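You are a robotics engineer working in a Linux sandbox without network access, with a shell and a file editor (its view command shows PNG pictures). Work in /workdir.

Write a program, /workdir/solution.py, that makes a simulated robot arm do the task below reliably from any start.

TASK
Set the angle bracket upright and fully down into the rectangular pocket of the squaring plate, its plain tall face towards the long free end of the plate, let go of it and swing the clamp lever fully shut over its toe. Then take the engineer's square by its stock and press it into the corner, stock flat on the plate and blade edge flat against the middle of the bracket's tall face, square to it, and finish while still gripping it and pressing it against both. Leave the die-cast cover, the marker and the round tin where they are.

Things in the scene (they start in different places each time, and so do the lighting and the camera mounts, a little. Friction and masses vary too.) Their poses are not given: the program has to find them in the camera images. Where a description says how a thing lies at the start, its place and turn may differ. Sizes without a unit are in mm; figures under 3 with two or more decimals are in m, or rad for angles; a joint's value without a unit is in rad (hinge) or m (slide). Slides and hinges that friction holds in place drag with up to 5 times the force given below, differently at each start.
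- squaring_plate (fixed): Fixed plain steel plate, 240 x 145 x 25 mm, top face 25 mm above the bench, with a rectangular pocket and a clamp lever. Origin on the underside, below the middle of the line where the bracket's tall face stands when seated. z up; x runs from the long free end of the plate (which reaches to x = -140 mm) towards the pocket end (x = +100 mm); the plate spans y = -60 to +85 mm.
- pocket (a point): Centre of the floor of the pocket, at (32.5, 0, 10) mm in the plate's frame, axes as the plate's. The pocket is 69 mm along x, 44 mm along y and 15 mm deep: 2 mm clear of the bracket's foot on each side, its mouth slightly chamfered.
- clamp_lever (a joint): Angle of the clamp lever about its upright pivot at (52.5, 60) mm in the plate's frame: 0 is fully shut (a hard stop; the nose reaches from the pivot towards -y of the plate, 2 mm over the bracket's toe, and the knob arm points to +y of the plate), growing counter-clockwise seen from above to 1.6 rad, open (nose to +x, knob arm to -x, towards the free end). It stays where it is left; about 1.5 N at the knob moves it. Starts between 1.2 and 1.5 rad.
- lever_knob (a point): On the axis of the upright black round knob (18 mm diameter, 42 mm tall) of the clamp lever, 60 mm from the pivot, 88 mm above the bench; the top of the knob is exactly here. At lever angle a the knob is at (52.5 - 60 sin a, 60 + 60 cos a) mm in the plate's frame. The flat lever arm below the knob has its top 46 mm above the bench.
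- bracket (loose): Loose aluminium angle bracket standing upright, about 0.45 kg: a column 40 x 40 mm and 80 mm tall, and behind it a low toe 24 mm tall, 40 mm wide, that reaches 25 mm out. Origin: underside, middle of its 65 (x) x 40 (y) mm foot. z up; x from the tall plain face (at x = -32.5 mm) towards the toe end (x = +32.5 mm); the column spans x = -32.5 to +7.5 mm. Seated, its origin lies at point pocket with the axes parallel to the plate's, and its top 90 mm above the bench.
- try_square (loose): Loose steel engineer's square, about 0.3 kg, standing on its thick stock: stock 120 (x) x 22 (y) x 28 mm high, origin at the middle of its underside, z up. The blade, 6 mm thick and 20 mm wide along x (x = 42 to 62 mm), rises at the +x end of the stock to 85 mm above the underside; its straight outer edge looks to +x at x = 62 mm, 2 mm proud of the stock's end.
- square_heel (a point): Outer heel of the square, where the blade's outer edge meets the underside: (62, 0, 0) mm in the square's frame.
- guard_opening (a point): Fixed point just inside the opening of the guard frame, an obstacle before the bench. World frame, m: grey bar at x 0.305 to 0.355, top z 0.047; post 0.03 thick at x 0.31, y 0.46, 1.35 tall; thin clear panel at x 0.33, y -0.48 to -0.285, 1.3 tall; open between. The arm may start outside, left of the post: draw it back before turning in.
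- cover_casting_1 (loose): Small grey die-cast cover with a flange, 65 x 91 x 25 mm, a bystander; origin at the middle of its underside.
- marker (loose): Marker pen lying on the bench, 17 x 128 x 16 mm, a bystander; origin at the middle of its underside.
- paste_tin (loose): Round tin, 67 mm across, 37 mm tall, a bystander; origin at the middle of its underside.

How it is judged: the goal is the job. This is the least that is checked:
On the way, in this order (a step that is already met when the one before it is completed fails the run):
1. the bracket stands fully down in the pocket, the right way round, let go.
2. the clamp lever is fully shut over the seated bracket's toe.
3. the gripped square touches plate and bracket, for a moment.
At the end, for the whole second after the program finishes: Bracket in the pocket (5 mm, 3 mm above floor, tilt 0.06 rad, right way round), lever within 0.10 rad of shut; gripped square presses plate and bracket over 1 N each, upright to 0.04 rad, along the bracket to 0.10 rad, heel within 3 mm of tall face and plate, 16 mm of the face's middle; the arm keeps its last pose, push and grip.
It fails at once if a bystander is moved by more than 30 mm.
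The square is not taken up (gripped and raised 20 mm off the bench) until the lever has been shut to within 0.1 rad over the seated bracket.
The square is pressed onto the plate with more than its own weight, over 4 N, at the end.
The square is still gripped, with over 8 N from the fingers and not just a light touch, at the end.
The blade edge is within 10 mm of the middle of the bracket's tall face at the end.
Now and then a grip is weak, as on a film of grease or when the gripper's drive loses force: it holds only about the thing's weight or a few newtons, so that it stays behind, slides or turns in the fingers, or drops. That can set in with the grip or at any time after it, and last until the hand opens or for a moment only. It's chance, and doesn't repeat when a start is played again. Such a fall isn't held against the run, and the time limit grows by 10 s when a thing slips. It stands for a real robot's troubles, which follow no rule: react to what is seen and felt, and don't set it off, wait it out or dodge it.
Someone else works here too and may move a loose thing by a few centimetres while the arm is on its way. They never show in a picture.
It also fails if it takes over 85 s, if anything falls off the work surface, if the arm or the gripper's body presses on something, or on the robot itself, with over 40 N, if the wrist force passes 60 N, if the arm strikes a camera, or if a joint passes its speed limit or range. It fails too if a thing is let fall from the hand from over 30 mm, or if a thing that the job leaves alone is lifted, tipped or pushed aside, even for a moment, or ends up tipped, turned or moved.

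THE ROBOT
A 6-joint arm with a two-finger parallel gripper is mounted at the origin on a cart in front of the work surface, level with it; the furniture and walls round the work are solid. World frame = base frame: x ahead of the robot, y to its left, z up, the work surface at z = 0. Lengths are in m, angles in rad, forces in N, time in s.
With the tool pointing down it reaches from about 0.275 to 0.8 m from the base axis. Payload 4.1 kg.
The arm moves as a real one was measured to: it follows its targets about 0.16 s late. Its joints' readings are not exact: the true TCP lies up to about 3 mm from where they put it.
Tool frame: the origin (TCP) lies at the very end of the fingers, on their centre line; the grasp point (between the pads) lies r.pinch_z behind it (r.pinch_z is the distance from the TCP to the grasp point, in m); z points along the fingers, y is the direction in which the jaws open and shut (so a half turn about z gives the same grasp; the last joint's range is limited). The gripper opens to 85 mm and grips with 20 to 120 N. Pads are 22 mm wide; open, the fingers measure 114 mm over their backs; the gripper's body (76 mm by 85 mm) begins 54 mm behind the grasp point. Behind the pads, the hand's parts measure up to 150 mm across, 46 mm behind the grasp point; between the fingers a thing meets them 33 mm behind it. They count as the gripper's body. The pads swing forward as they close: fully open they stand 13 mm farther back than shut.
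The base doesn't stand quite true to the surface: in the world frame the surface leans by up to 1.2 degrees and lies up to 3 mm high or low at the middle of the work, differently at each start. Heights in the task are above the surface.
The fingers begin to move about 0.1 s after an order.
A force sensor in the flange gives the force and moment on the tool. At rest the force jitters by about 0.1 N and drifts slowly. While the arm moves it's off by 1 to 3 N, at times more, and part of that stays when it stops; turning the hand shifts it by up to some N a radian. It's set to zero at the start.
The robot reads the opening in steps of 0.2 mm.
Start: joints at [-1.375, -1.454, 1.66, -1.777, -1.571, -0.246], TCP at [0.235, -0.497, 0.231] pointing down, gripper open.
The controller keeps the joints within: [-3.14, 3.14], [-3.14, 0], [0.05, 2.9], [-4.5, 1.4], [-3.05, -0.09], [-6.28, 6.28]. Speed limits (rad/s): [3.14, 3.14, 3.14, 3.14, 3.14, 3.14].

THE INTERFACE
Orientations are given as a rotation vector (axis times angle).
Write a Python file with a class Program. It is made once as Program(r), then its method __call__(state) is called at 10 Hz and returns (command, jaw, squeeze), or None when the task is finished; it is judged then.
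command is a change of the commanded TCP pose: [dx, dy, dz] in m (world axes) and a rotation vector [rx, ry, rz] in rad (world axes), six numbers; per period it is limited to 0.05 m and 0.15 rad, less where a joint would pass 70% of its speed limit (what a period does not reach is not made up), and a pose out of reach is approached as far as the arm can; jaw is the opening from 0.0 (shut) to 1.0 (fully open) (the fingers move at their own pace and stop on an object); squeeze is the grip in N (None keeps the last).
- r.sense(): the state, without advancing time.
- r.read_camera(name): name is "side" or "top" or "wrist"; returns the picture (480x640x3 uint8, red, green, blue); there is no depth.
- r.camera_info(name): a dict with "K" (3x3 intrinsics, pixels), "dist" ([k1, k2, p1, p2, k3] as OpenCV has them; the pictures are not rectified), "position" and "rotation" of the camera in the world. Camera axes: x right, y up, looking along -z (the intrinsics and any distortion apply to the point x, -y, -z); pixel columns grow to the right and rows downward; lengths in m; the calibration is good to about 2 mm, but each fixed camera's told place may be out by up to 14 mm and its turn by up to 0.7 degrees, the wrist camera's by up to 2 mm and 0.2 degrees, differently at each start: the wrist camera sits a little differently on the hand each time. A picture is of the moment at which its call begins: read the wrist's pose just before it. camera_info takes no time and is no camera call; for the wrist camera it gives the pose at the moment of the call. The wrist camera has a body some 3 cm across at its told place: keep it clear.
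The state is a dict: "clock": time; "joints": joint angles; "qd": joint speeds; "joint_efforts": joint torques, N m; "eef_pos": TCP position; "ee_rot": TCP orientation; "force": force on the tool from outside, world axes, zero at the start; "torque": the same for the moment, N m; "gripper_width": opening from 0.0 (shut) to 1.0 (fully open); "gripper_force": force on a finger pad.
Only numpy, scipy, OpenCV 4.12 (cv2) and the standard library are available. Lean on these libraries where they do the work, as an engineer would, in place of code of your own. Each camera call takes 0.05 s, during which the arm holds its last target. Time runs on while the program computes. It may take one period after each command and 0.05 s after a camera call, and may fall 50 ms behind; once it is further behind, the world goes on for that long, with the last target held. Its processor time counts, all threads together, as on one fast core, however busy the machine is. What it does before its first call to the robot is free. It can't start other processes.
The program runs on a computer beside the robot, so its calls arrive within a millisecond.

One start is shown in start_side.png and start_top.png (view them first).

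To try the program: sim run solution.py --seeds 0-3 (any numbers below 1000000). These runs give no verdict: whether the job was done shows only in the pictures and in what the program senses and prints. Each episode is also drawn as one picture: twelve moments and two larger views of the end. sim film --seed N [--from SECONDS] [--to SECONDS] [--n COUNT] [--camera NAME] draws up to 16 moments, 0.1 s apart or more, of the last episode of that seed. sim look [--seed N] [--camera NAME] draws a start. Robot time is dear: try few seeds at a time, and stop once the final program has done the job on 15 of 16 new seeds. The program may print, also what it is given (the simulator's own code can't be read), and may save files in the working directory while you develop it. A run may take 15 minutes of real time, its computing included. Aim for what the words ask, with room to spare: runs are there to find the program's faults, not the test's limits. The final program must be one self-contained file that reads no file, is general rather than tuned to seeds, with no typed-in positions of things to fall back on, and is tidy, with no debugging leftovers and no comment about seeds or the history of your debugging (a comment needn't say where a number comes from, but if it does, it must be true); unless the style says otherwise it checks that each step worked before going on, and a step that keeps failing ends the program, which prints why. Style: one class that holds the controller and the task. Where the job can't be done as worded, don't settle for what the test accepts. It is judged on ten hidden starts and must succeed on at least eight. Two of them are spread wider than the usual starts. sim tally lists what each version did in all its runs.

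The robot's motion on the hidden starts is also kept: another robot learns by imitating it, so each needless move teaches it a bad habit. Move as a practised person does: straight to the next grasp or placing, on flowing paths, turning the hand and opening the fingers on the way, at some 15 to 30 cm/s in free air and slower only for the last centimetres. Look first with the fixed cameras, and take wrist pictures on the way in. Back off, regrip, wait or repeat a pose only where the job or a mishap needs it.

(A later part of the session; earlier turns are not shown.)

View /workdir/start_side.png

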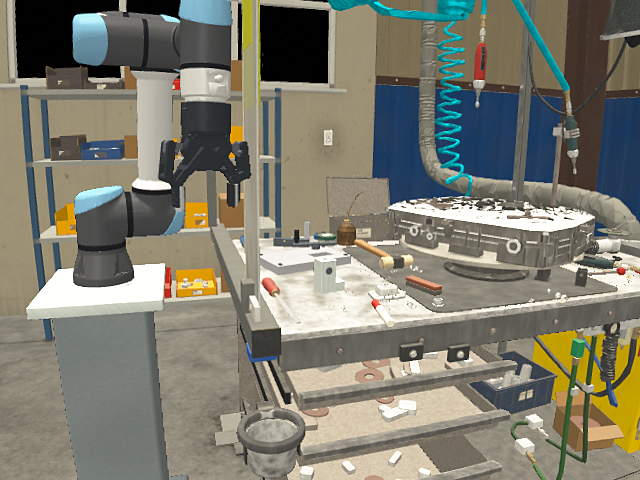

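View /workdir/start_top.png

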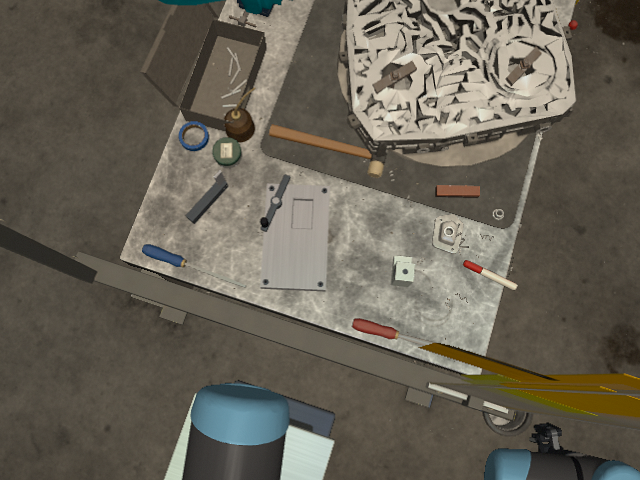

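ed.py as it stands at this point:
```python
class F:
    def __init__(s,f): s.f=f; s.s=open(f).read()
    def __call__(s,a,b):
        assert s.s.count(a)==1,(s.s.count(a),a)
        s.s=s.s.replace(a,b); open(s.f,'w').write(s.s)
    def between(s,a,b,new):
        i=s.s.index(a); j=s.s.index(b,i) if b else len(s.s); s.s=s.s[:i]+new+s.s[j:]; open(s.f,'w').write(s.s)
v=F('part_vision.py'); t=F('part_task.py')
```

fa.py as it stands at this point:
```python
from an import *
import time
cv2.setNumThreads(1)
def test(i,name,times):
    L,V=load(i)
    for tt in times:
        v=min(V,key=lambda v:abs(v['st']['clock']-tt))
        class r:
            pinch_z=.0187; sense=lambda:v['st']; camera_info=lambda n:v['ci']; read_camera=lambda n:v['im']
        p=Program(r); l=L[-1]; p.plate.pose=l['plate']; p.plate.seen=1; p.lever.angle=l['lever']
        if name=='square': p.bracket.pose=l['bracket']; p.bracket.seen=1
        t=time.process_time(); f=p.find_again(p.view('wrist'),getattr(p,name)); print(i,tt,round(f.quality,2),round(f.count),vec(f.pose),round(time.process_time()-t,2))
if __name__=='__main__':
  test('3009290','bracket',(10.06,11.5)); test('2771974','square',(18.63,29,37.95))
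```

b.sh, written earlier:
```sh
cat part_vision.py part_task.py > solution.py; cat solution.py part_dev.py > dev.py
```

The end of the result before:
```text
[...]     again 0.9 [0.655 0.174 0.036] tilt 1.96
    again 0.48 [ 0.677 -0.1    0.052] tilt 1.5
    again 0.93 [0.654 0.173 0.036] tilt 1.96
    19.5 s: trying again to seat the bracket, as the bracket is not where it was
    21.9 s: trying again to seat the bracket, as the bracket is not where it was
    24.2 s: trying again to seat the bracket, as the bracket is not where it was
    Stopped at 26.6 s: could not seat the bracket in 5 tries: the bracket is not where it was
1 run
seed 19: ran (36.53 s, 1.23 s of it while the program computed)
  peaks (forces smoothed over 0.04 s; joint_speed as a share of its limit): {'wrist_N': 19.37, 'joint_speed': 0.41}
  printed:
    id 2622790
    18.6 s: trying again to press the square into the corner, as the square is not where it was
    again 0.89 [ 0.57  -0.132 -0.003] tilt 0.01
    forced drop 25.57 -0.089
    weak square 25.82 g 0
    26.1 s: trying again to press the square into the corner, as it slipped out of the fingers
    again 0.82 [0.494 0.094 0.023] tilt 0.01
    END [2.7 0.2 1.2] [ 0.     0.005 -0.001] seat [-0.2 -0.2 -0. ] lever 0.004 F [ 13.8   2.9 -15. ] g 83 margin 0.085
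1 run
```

```bash
cd /workdir; python3 an.py fits 2622790 14.5 19 | grep square; python3 an.py pics 2622790 15 18.5 6; cp m.png m1.png; python3 an.py fits 3009290 8 20;  python3 an.py pics 3009290 7.5 20 9
```

View /workdir/m1.png

View /workdir/m.png

```text
16.01 square        q0.10 n52 [ 584.8 -118.2   -0.3    0.1   -0.0  -22.8]
16.26 square        q0.44 n76 [ 571.8 -133.1   -0.9    0.1   -0.1  -25.4]
16.51 square        q0.35 n72 [ 571.2 -132.8   -0.5   -0.0    0.1  -21.5]
16.76 square        q0.52 n74 [ 588.7 -140.2   -1.0    0.4    0.1  -24.0]
17.01 square        q0.52 n74 [ 588.8 -140.0   -1.0    0.4    0.1  -24.1]
17.26 square        q0.52 n74 [ 588.9 -140.0   -0.8    0.5    0.1  -24.0]
17.56 square        q0.52 n74 [ 588.9 -140.0   -0.9    0.5    0.1  -24.0]
17.88 square        q0.52 n74 [ 588.9 -140.0   -1.0    0.5    0.1  -24.0]
18.13 square        q0.52 n74 [ 588.9 -140.0   -0.9    0.4    0.1  -23.9]
18.38 square        q0.52 n74 [ 588.9 -140.0   -0.9    0.4    0.1  -23.9]
18.63 square        q0.52 n74 [ 588.9 -140.0   -1.0    0.5    0.1  -24.0]
18.88 square        q0.52 n74 [ 588.9 -140.0   -0.9    0.4    0.1  -24.0]
9.14 again bracket q0.90 n44 [654.9 173.6  36.0 177.8  67.6 -75.0]
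11.27 again bracket q0.48 n68 [ 677.5  -99.7   52.3   57.3  -82.1 -147.9]
14.25 again bracket q0.93 n45 [654.0 172.5  35.9 178.4  67.4 -74.4]
15.29 bracket       q0.93 n45 [653.9 172.5  35.6 178.3  67.4 -74.5]
15.54 bracket       q0.92 n45 [653.8 172.3  35.7 178.3  67.4 -74.5]
15.79 bracket       q0.91 n59 [653.6 171.3  35.8 177.0  67.3 -75.8]
16.04 bracket       q0.83 n60 [654.0 170.5  36.3 177.6  67.3 -75.3]
16.29 bracket       q0.80 n34 [654.2 169.5  36.7 177.6  67.2 -75.4]
16.54 bracket       q0.96 n24 [654.7 168.4  36.9 177.6  67.2 -75.4]
```

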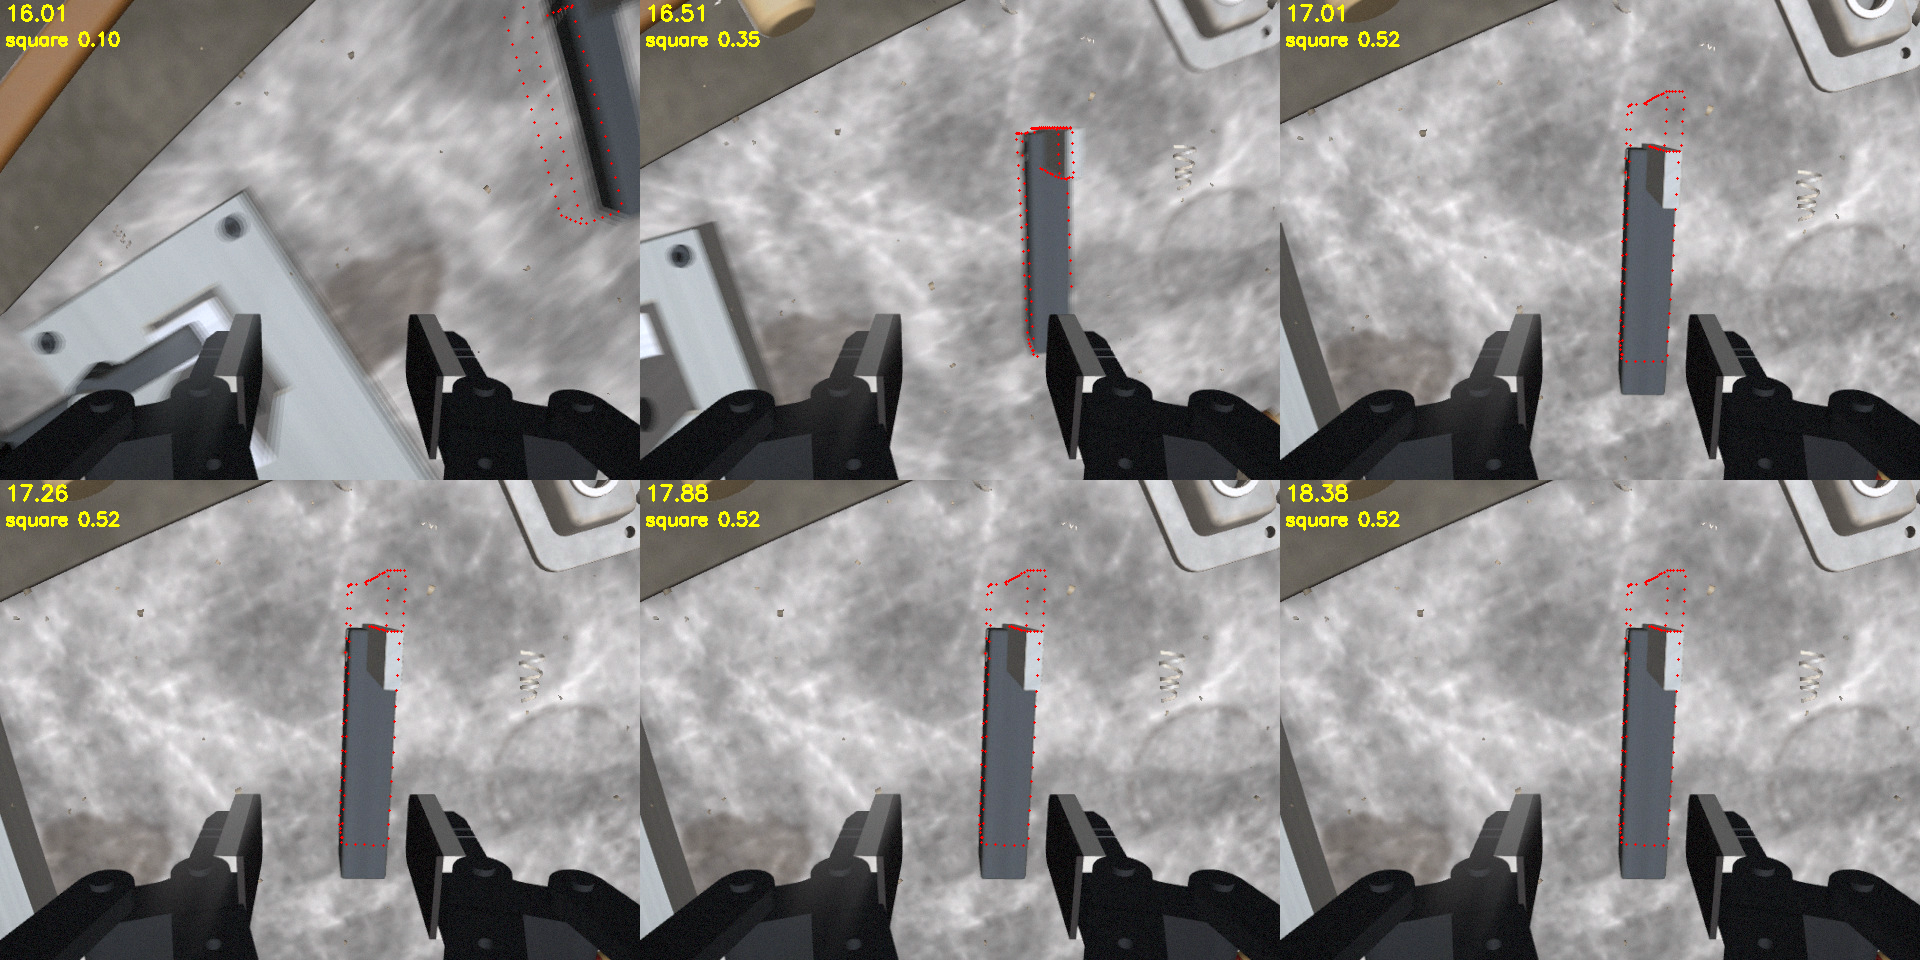

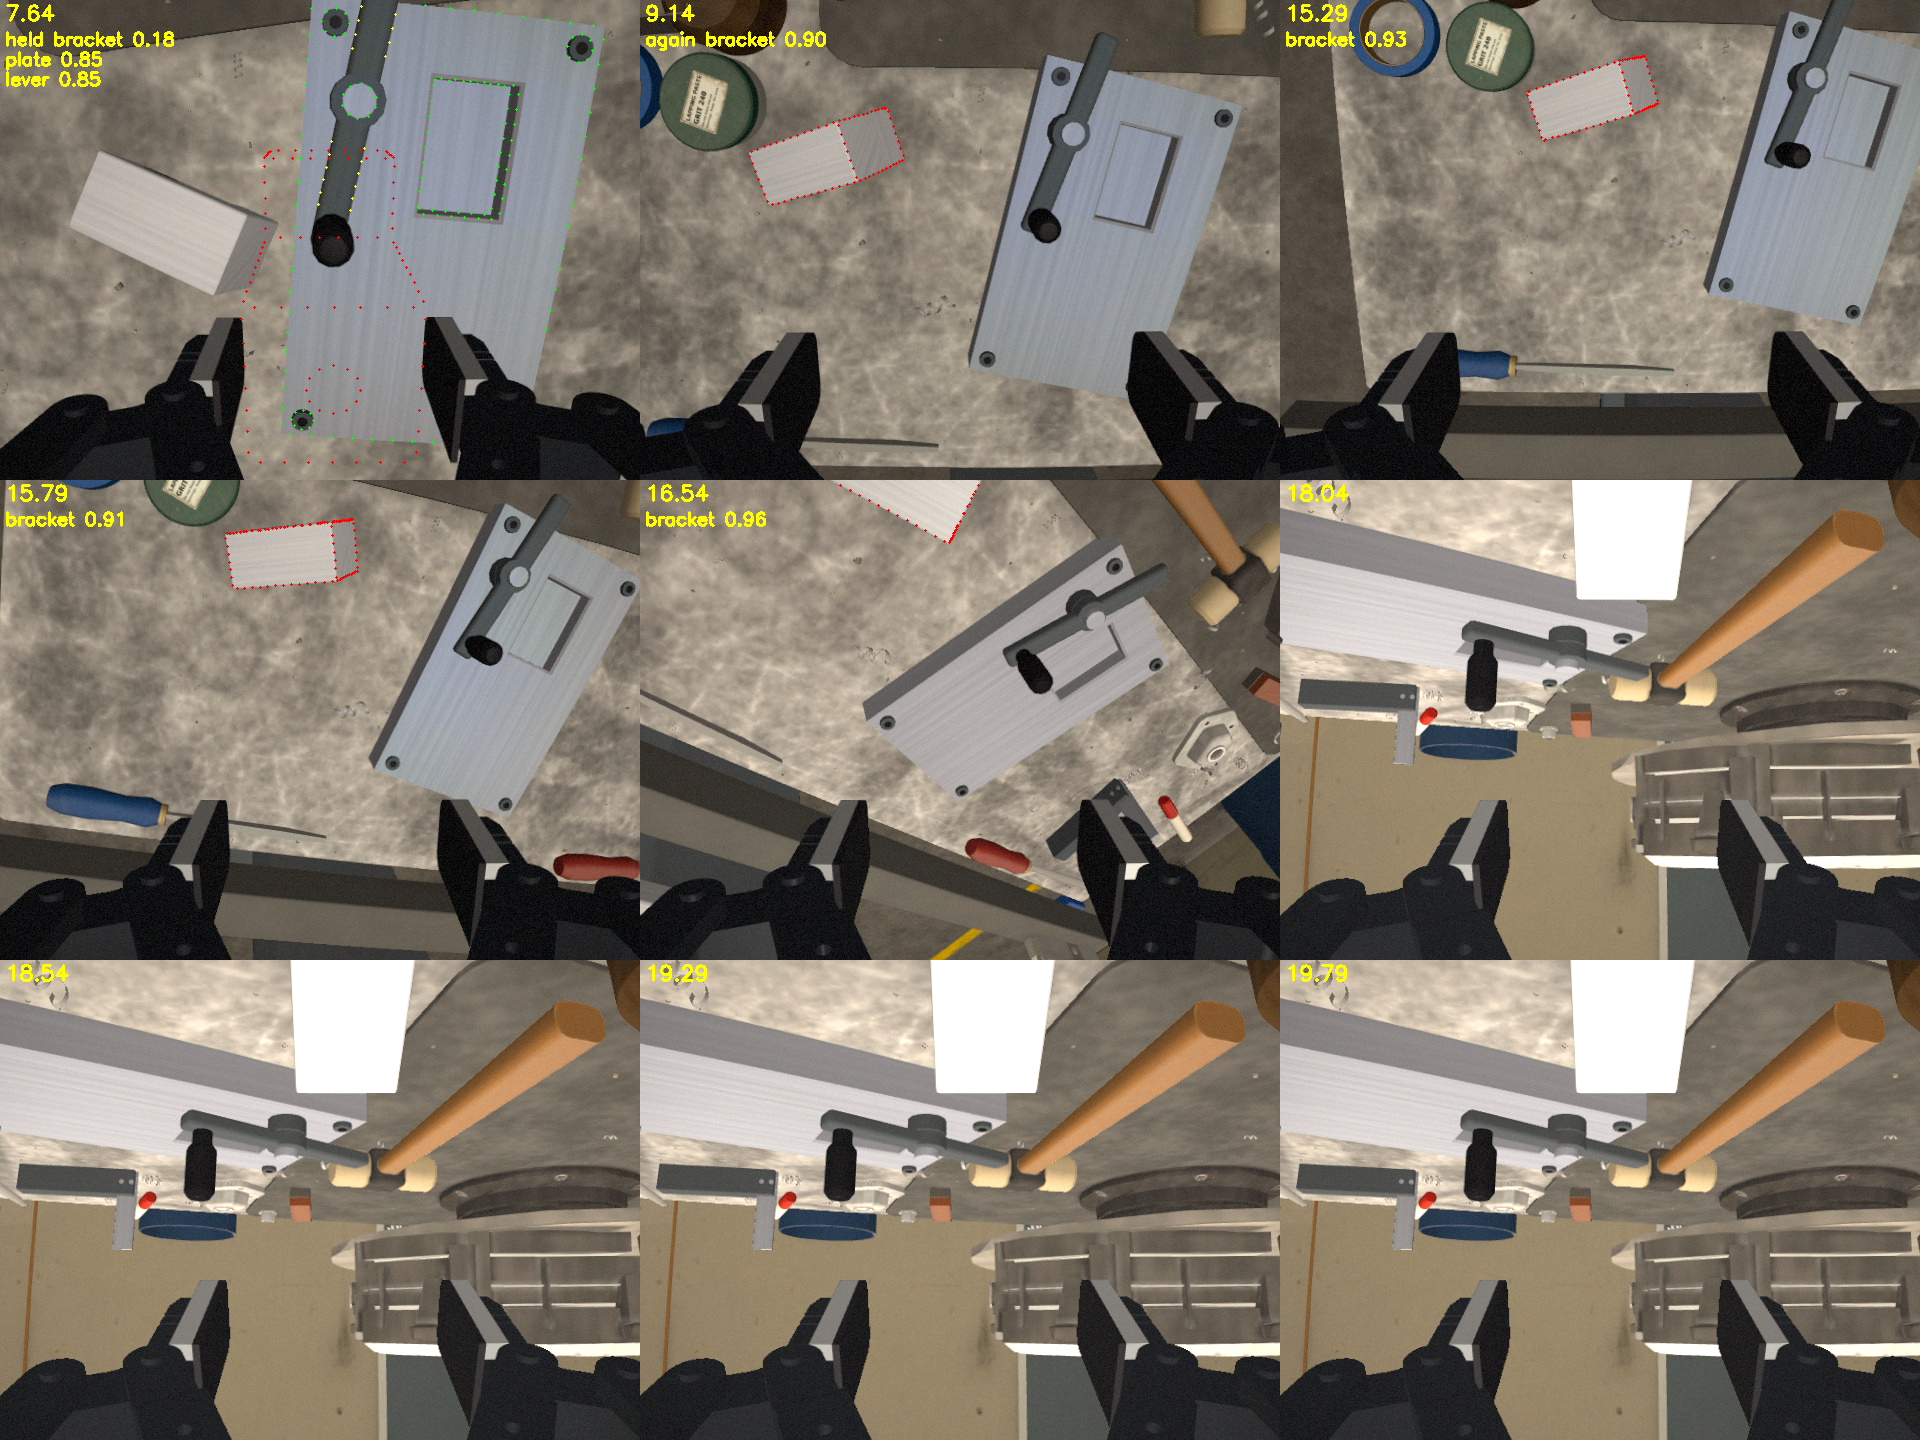

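```bash
cd /workdir; python3 - <<'E'
from ed import *
v('''def clear_pixels(view):
    """1 inside the picture where none of the screens stands in front, else 0."""''','''def clear_pixels(view, height):
    """1 inside the picture where no screen that reaches above the height stands in front, else 0."""''')
v('''            corners = np.stack(np.meshgrid(*box.T), axis=-1).reshape(-1, 3)
            cv2.fillConvexPoly(clear, cv2.convexHull(project(view, place(frame, corners)).astype(np.int32)), 0)
''','''            corners = place(frame, np.stack(np.meshgrid(*box.T), axis=-1).reshape(-1, 3))
            if corners[:, 2].max() > height:
                cv2.fillConvexPoly(clear, cv2.convexHull(project(view, corners).astype(np.int32)), 0)
''')
v("clear_pixels(view)\n","clear_pixels(view, base[2, 3] + 40 * MM)\n")
v("colours.max(axis=2), np.float32(0.25) * ~inside","colours.max(axis=2) * inside, np.float32(~inside)")
v('''            if kind == "brightness":
                value = brightness
''','''            if kind in ("dark", "light"):       # unseen spots get the benefit of the doubt
                value = brightness + unseen * (kind == "light")
''')
v("-np.sin(angle), 0), unseen)","-np.sin(angle), 0), 0.25 * unseen)")
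v('''            score *= contrast([average(place(frame, spots), ["brightness"] * len(spots)) for spots in model.shades])''',
'''            score *= contrast([average(place(frame, spots), ["light" if index else "dark"] * len(spots))
                               for index, spots in enumerate(model.shades)])''')
t("np.arange(-52, 53, 4)","np.arange(-60, 61, 4)")
t("fit.quality > 0.66 and fit.count > 45","fit.quality > 0.68 and fit.count > 38")
t("fit.quality > 0.78 and fit.count > 50","fit.quality > 0.78 and fit.count > 38")
t("until_seen(part, lambda: hand(0.115))","until_seen(part, lambda: hand(0.115), 0.6 if is_upright(part.pose) else np.inf)")
t("            if panel_margin(hand) < 0.005:\n","            if panel_margin(hand) < 0.005 or not 0.3 < place(hand, -WRIST * Z)[0] < 0.78:\n")
t("place(tool, -0.273 * Z)","place(tool, -WRIST * Z)")
t("PANEL_EDGE = ","WRIST = 0.273                              # from the TCP back to the wrist's centre\nPANEL_EDGE = ")
E
sh b.sh; export OMP_NUM_THREADS=1; python3 -c "
from fa import *
test('3009290','bracket',(9.14,14.25)); test('2771974','square',(18.63,29,37.95))"; python3 reg.py top > o1 & python3 reg.py | grep -e X -e '^\[' ; wait; cut -c1-120 o1 | grep -v -E 'b q0.[89].*s q0.[89]'
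```

```text
3009290 9.14 0.61 67 [ 658.6  160.0   48.4   29.9  -89.2 -103.7] 1.24
3009290 14.25 0.62 81 [627.5 259.9  39.4  49.2 -85.3  57.0] 1.28
2771974 18.63 0.88 75 [480.1  38.3  24.1  -0.1   0.8  -7.2] 0.51
2771974 29 0.92 85 [479.6  38.2  24.6  -0.0   0.7  -7.1] 0.48
2771974 37.95 0.92 85 [479.8  38.1  24.6  -0.0   0.5  -7.1] 0.47
2621697 square 0.87/76 0.77/84 0.85/70 0.84/68 0.76/83 0.89/66 0.86/56 X0.43/35 0.09s
2622790 plate X0.74/19 X0.58/29 X0.42/33 0.53/83 0.46/108 0.55/79 0.77/86 0.76/70 0.09s
2622790 square 0.39/77 0.44/73 0.89/79 0.90/78 X0.52/79 X0.44/83 0.89/78 X0.49/73 0.89/78 X0.47/79 0.89/78 0.88/82 0.85/82 0.88/81 0.10s
2680513 square 0.85/81 0.90/69 0.76/84 0.85/84 0.83/69 0.67/68 0.94/61 X0.42/51 X0.45/40 0.10s
2970599 square 0.83/67 0.76/85 0.87/86 0.87/84 0.86/67 0.86/66 0.92/58 0.47/54 X0.52/44 0.07s
2987040 square 0.89/76 0.87/79 0.85/84 0.86/68 0.83/67 0.90/65 X0.51/49 0.85/54 0.08s
[(('bracket', np.True_, False), 5), (('bracket', np.True_, True), 133), (('plate', np.False_, False), 2), (('plate', np.False_, True), 1), (('plate', np.True_, False), 5), (('plate', np.True_, True), 104), (('square', np.False_, False), 9), (('square', np.True_, False), 18), (('square', np.True_, True), 169)]
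7 p q0.68 n178 0.56 -0.05 @-0.3 | b q0.86 n74 0.54 -0.19 @-0.3 | s q0.78 n82 0.54  0.26 @-0.1 | 0.41
10 p q0.73 n177 0.60 -0.00 @-0.2 | b q0.87 n74 0.57  0.24 @ 0.0 | s q0.74 n84 0.50 -0.22 @ 0.1 | 0.42
13 p q0.75 n177 0.60  0.03 @-0.0 | b q0.80 n72 0.54  0.38 @ 0.6 | s q0.76 n82 0.60 -0.21 @ 0.4 | 0.44
14 p q0.74 n176 0.56  0.07 @-0.1 | b q0.76 n73 0.62 -0.10 @ 0.3 | s q0.85 n82 0.51  0.39 @ 0.1 | 0.42
16 p q0.74 n177 0.58  0.01 @-0.3 | b q0.88 n73 0.56  0.34 @ 0.3 | s q0.78 n82 0.50 -0.26 @ 0.5 | 0.41
20 p q0.72 n177 0.60 -0.02 @-0.1 | b q0.73 n73 0.58  0.20 @ 0.2 | s q0.92 n83 0.61 -0.16 @-0.1 | 0.45
21 p q0.38 n161 0.52 -0.16 @-0.0 | b q0.45 n82 0.44 -0.04 @ 2.1 | s q0.65 n83 0.53 -0.20 @ 0.1 | 0.49
2621697 p q0.78 n176 0.59  0.03 @ 0.0 | b q0.84 n73 0.53 -0.34 @-0.4 | s q0.79 n82 0.50  0.22 @ 0.2 | 0.47
2630510 p q0.66 n177 0.55  0.03 @-0.1 | b q0.92 n76 0.63  0.31 @-0.5 | s q0.79 n83 0.53 -0.18 @ 0.3 | 0.56
2970599 p q0.62 n166 0.62  0.00 @ 0.3 | b q0.84 n74 0.50 -0.27 @-0.3 | s q0.77 n82 0.54  0.26 @ 0.2 | 0.4
```

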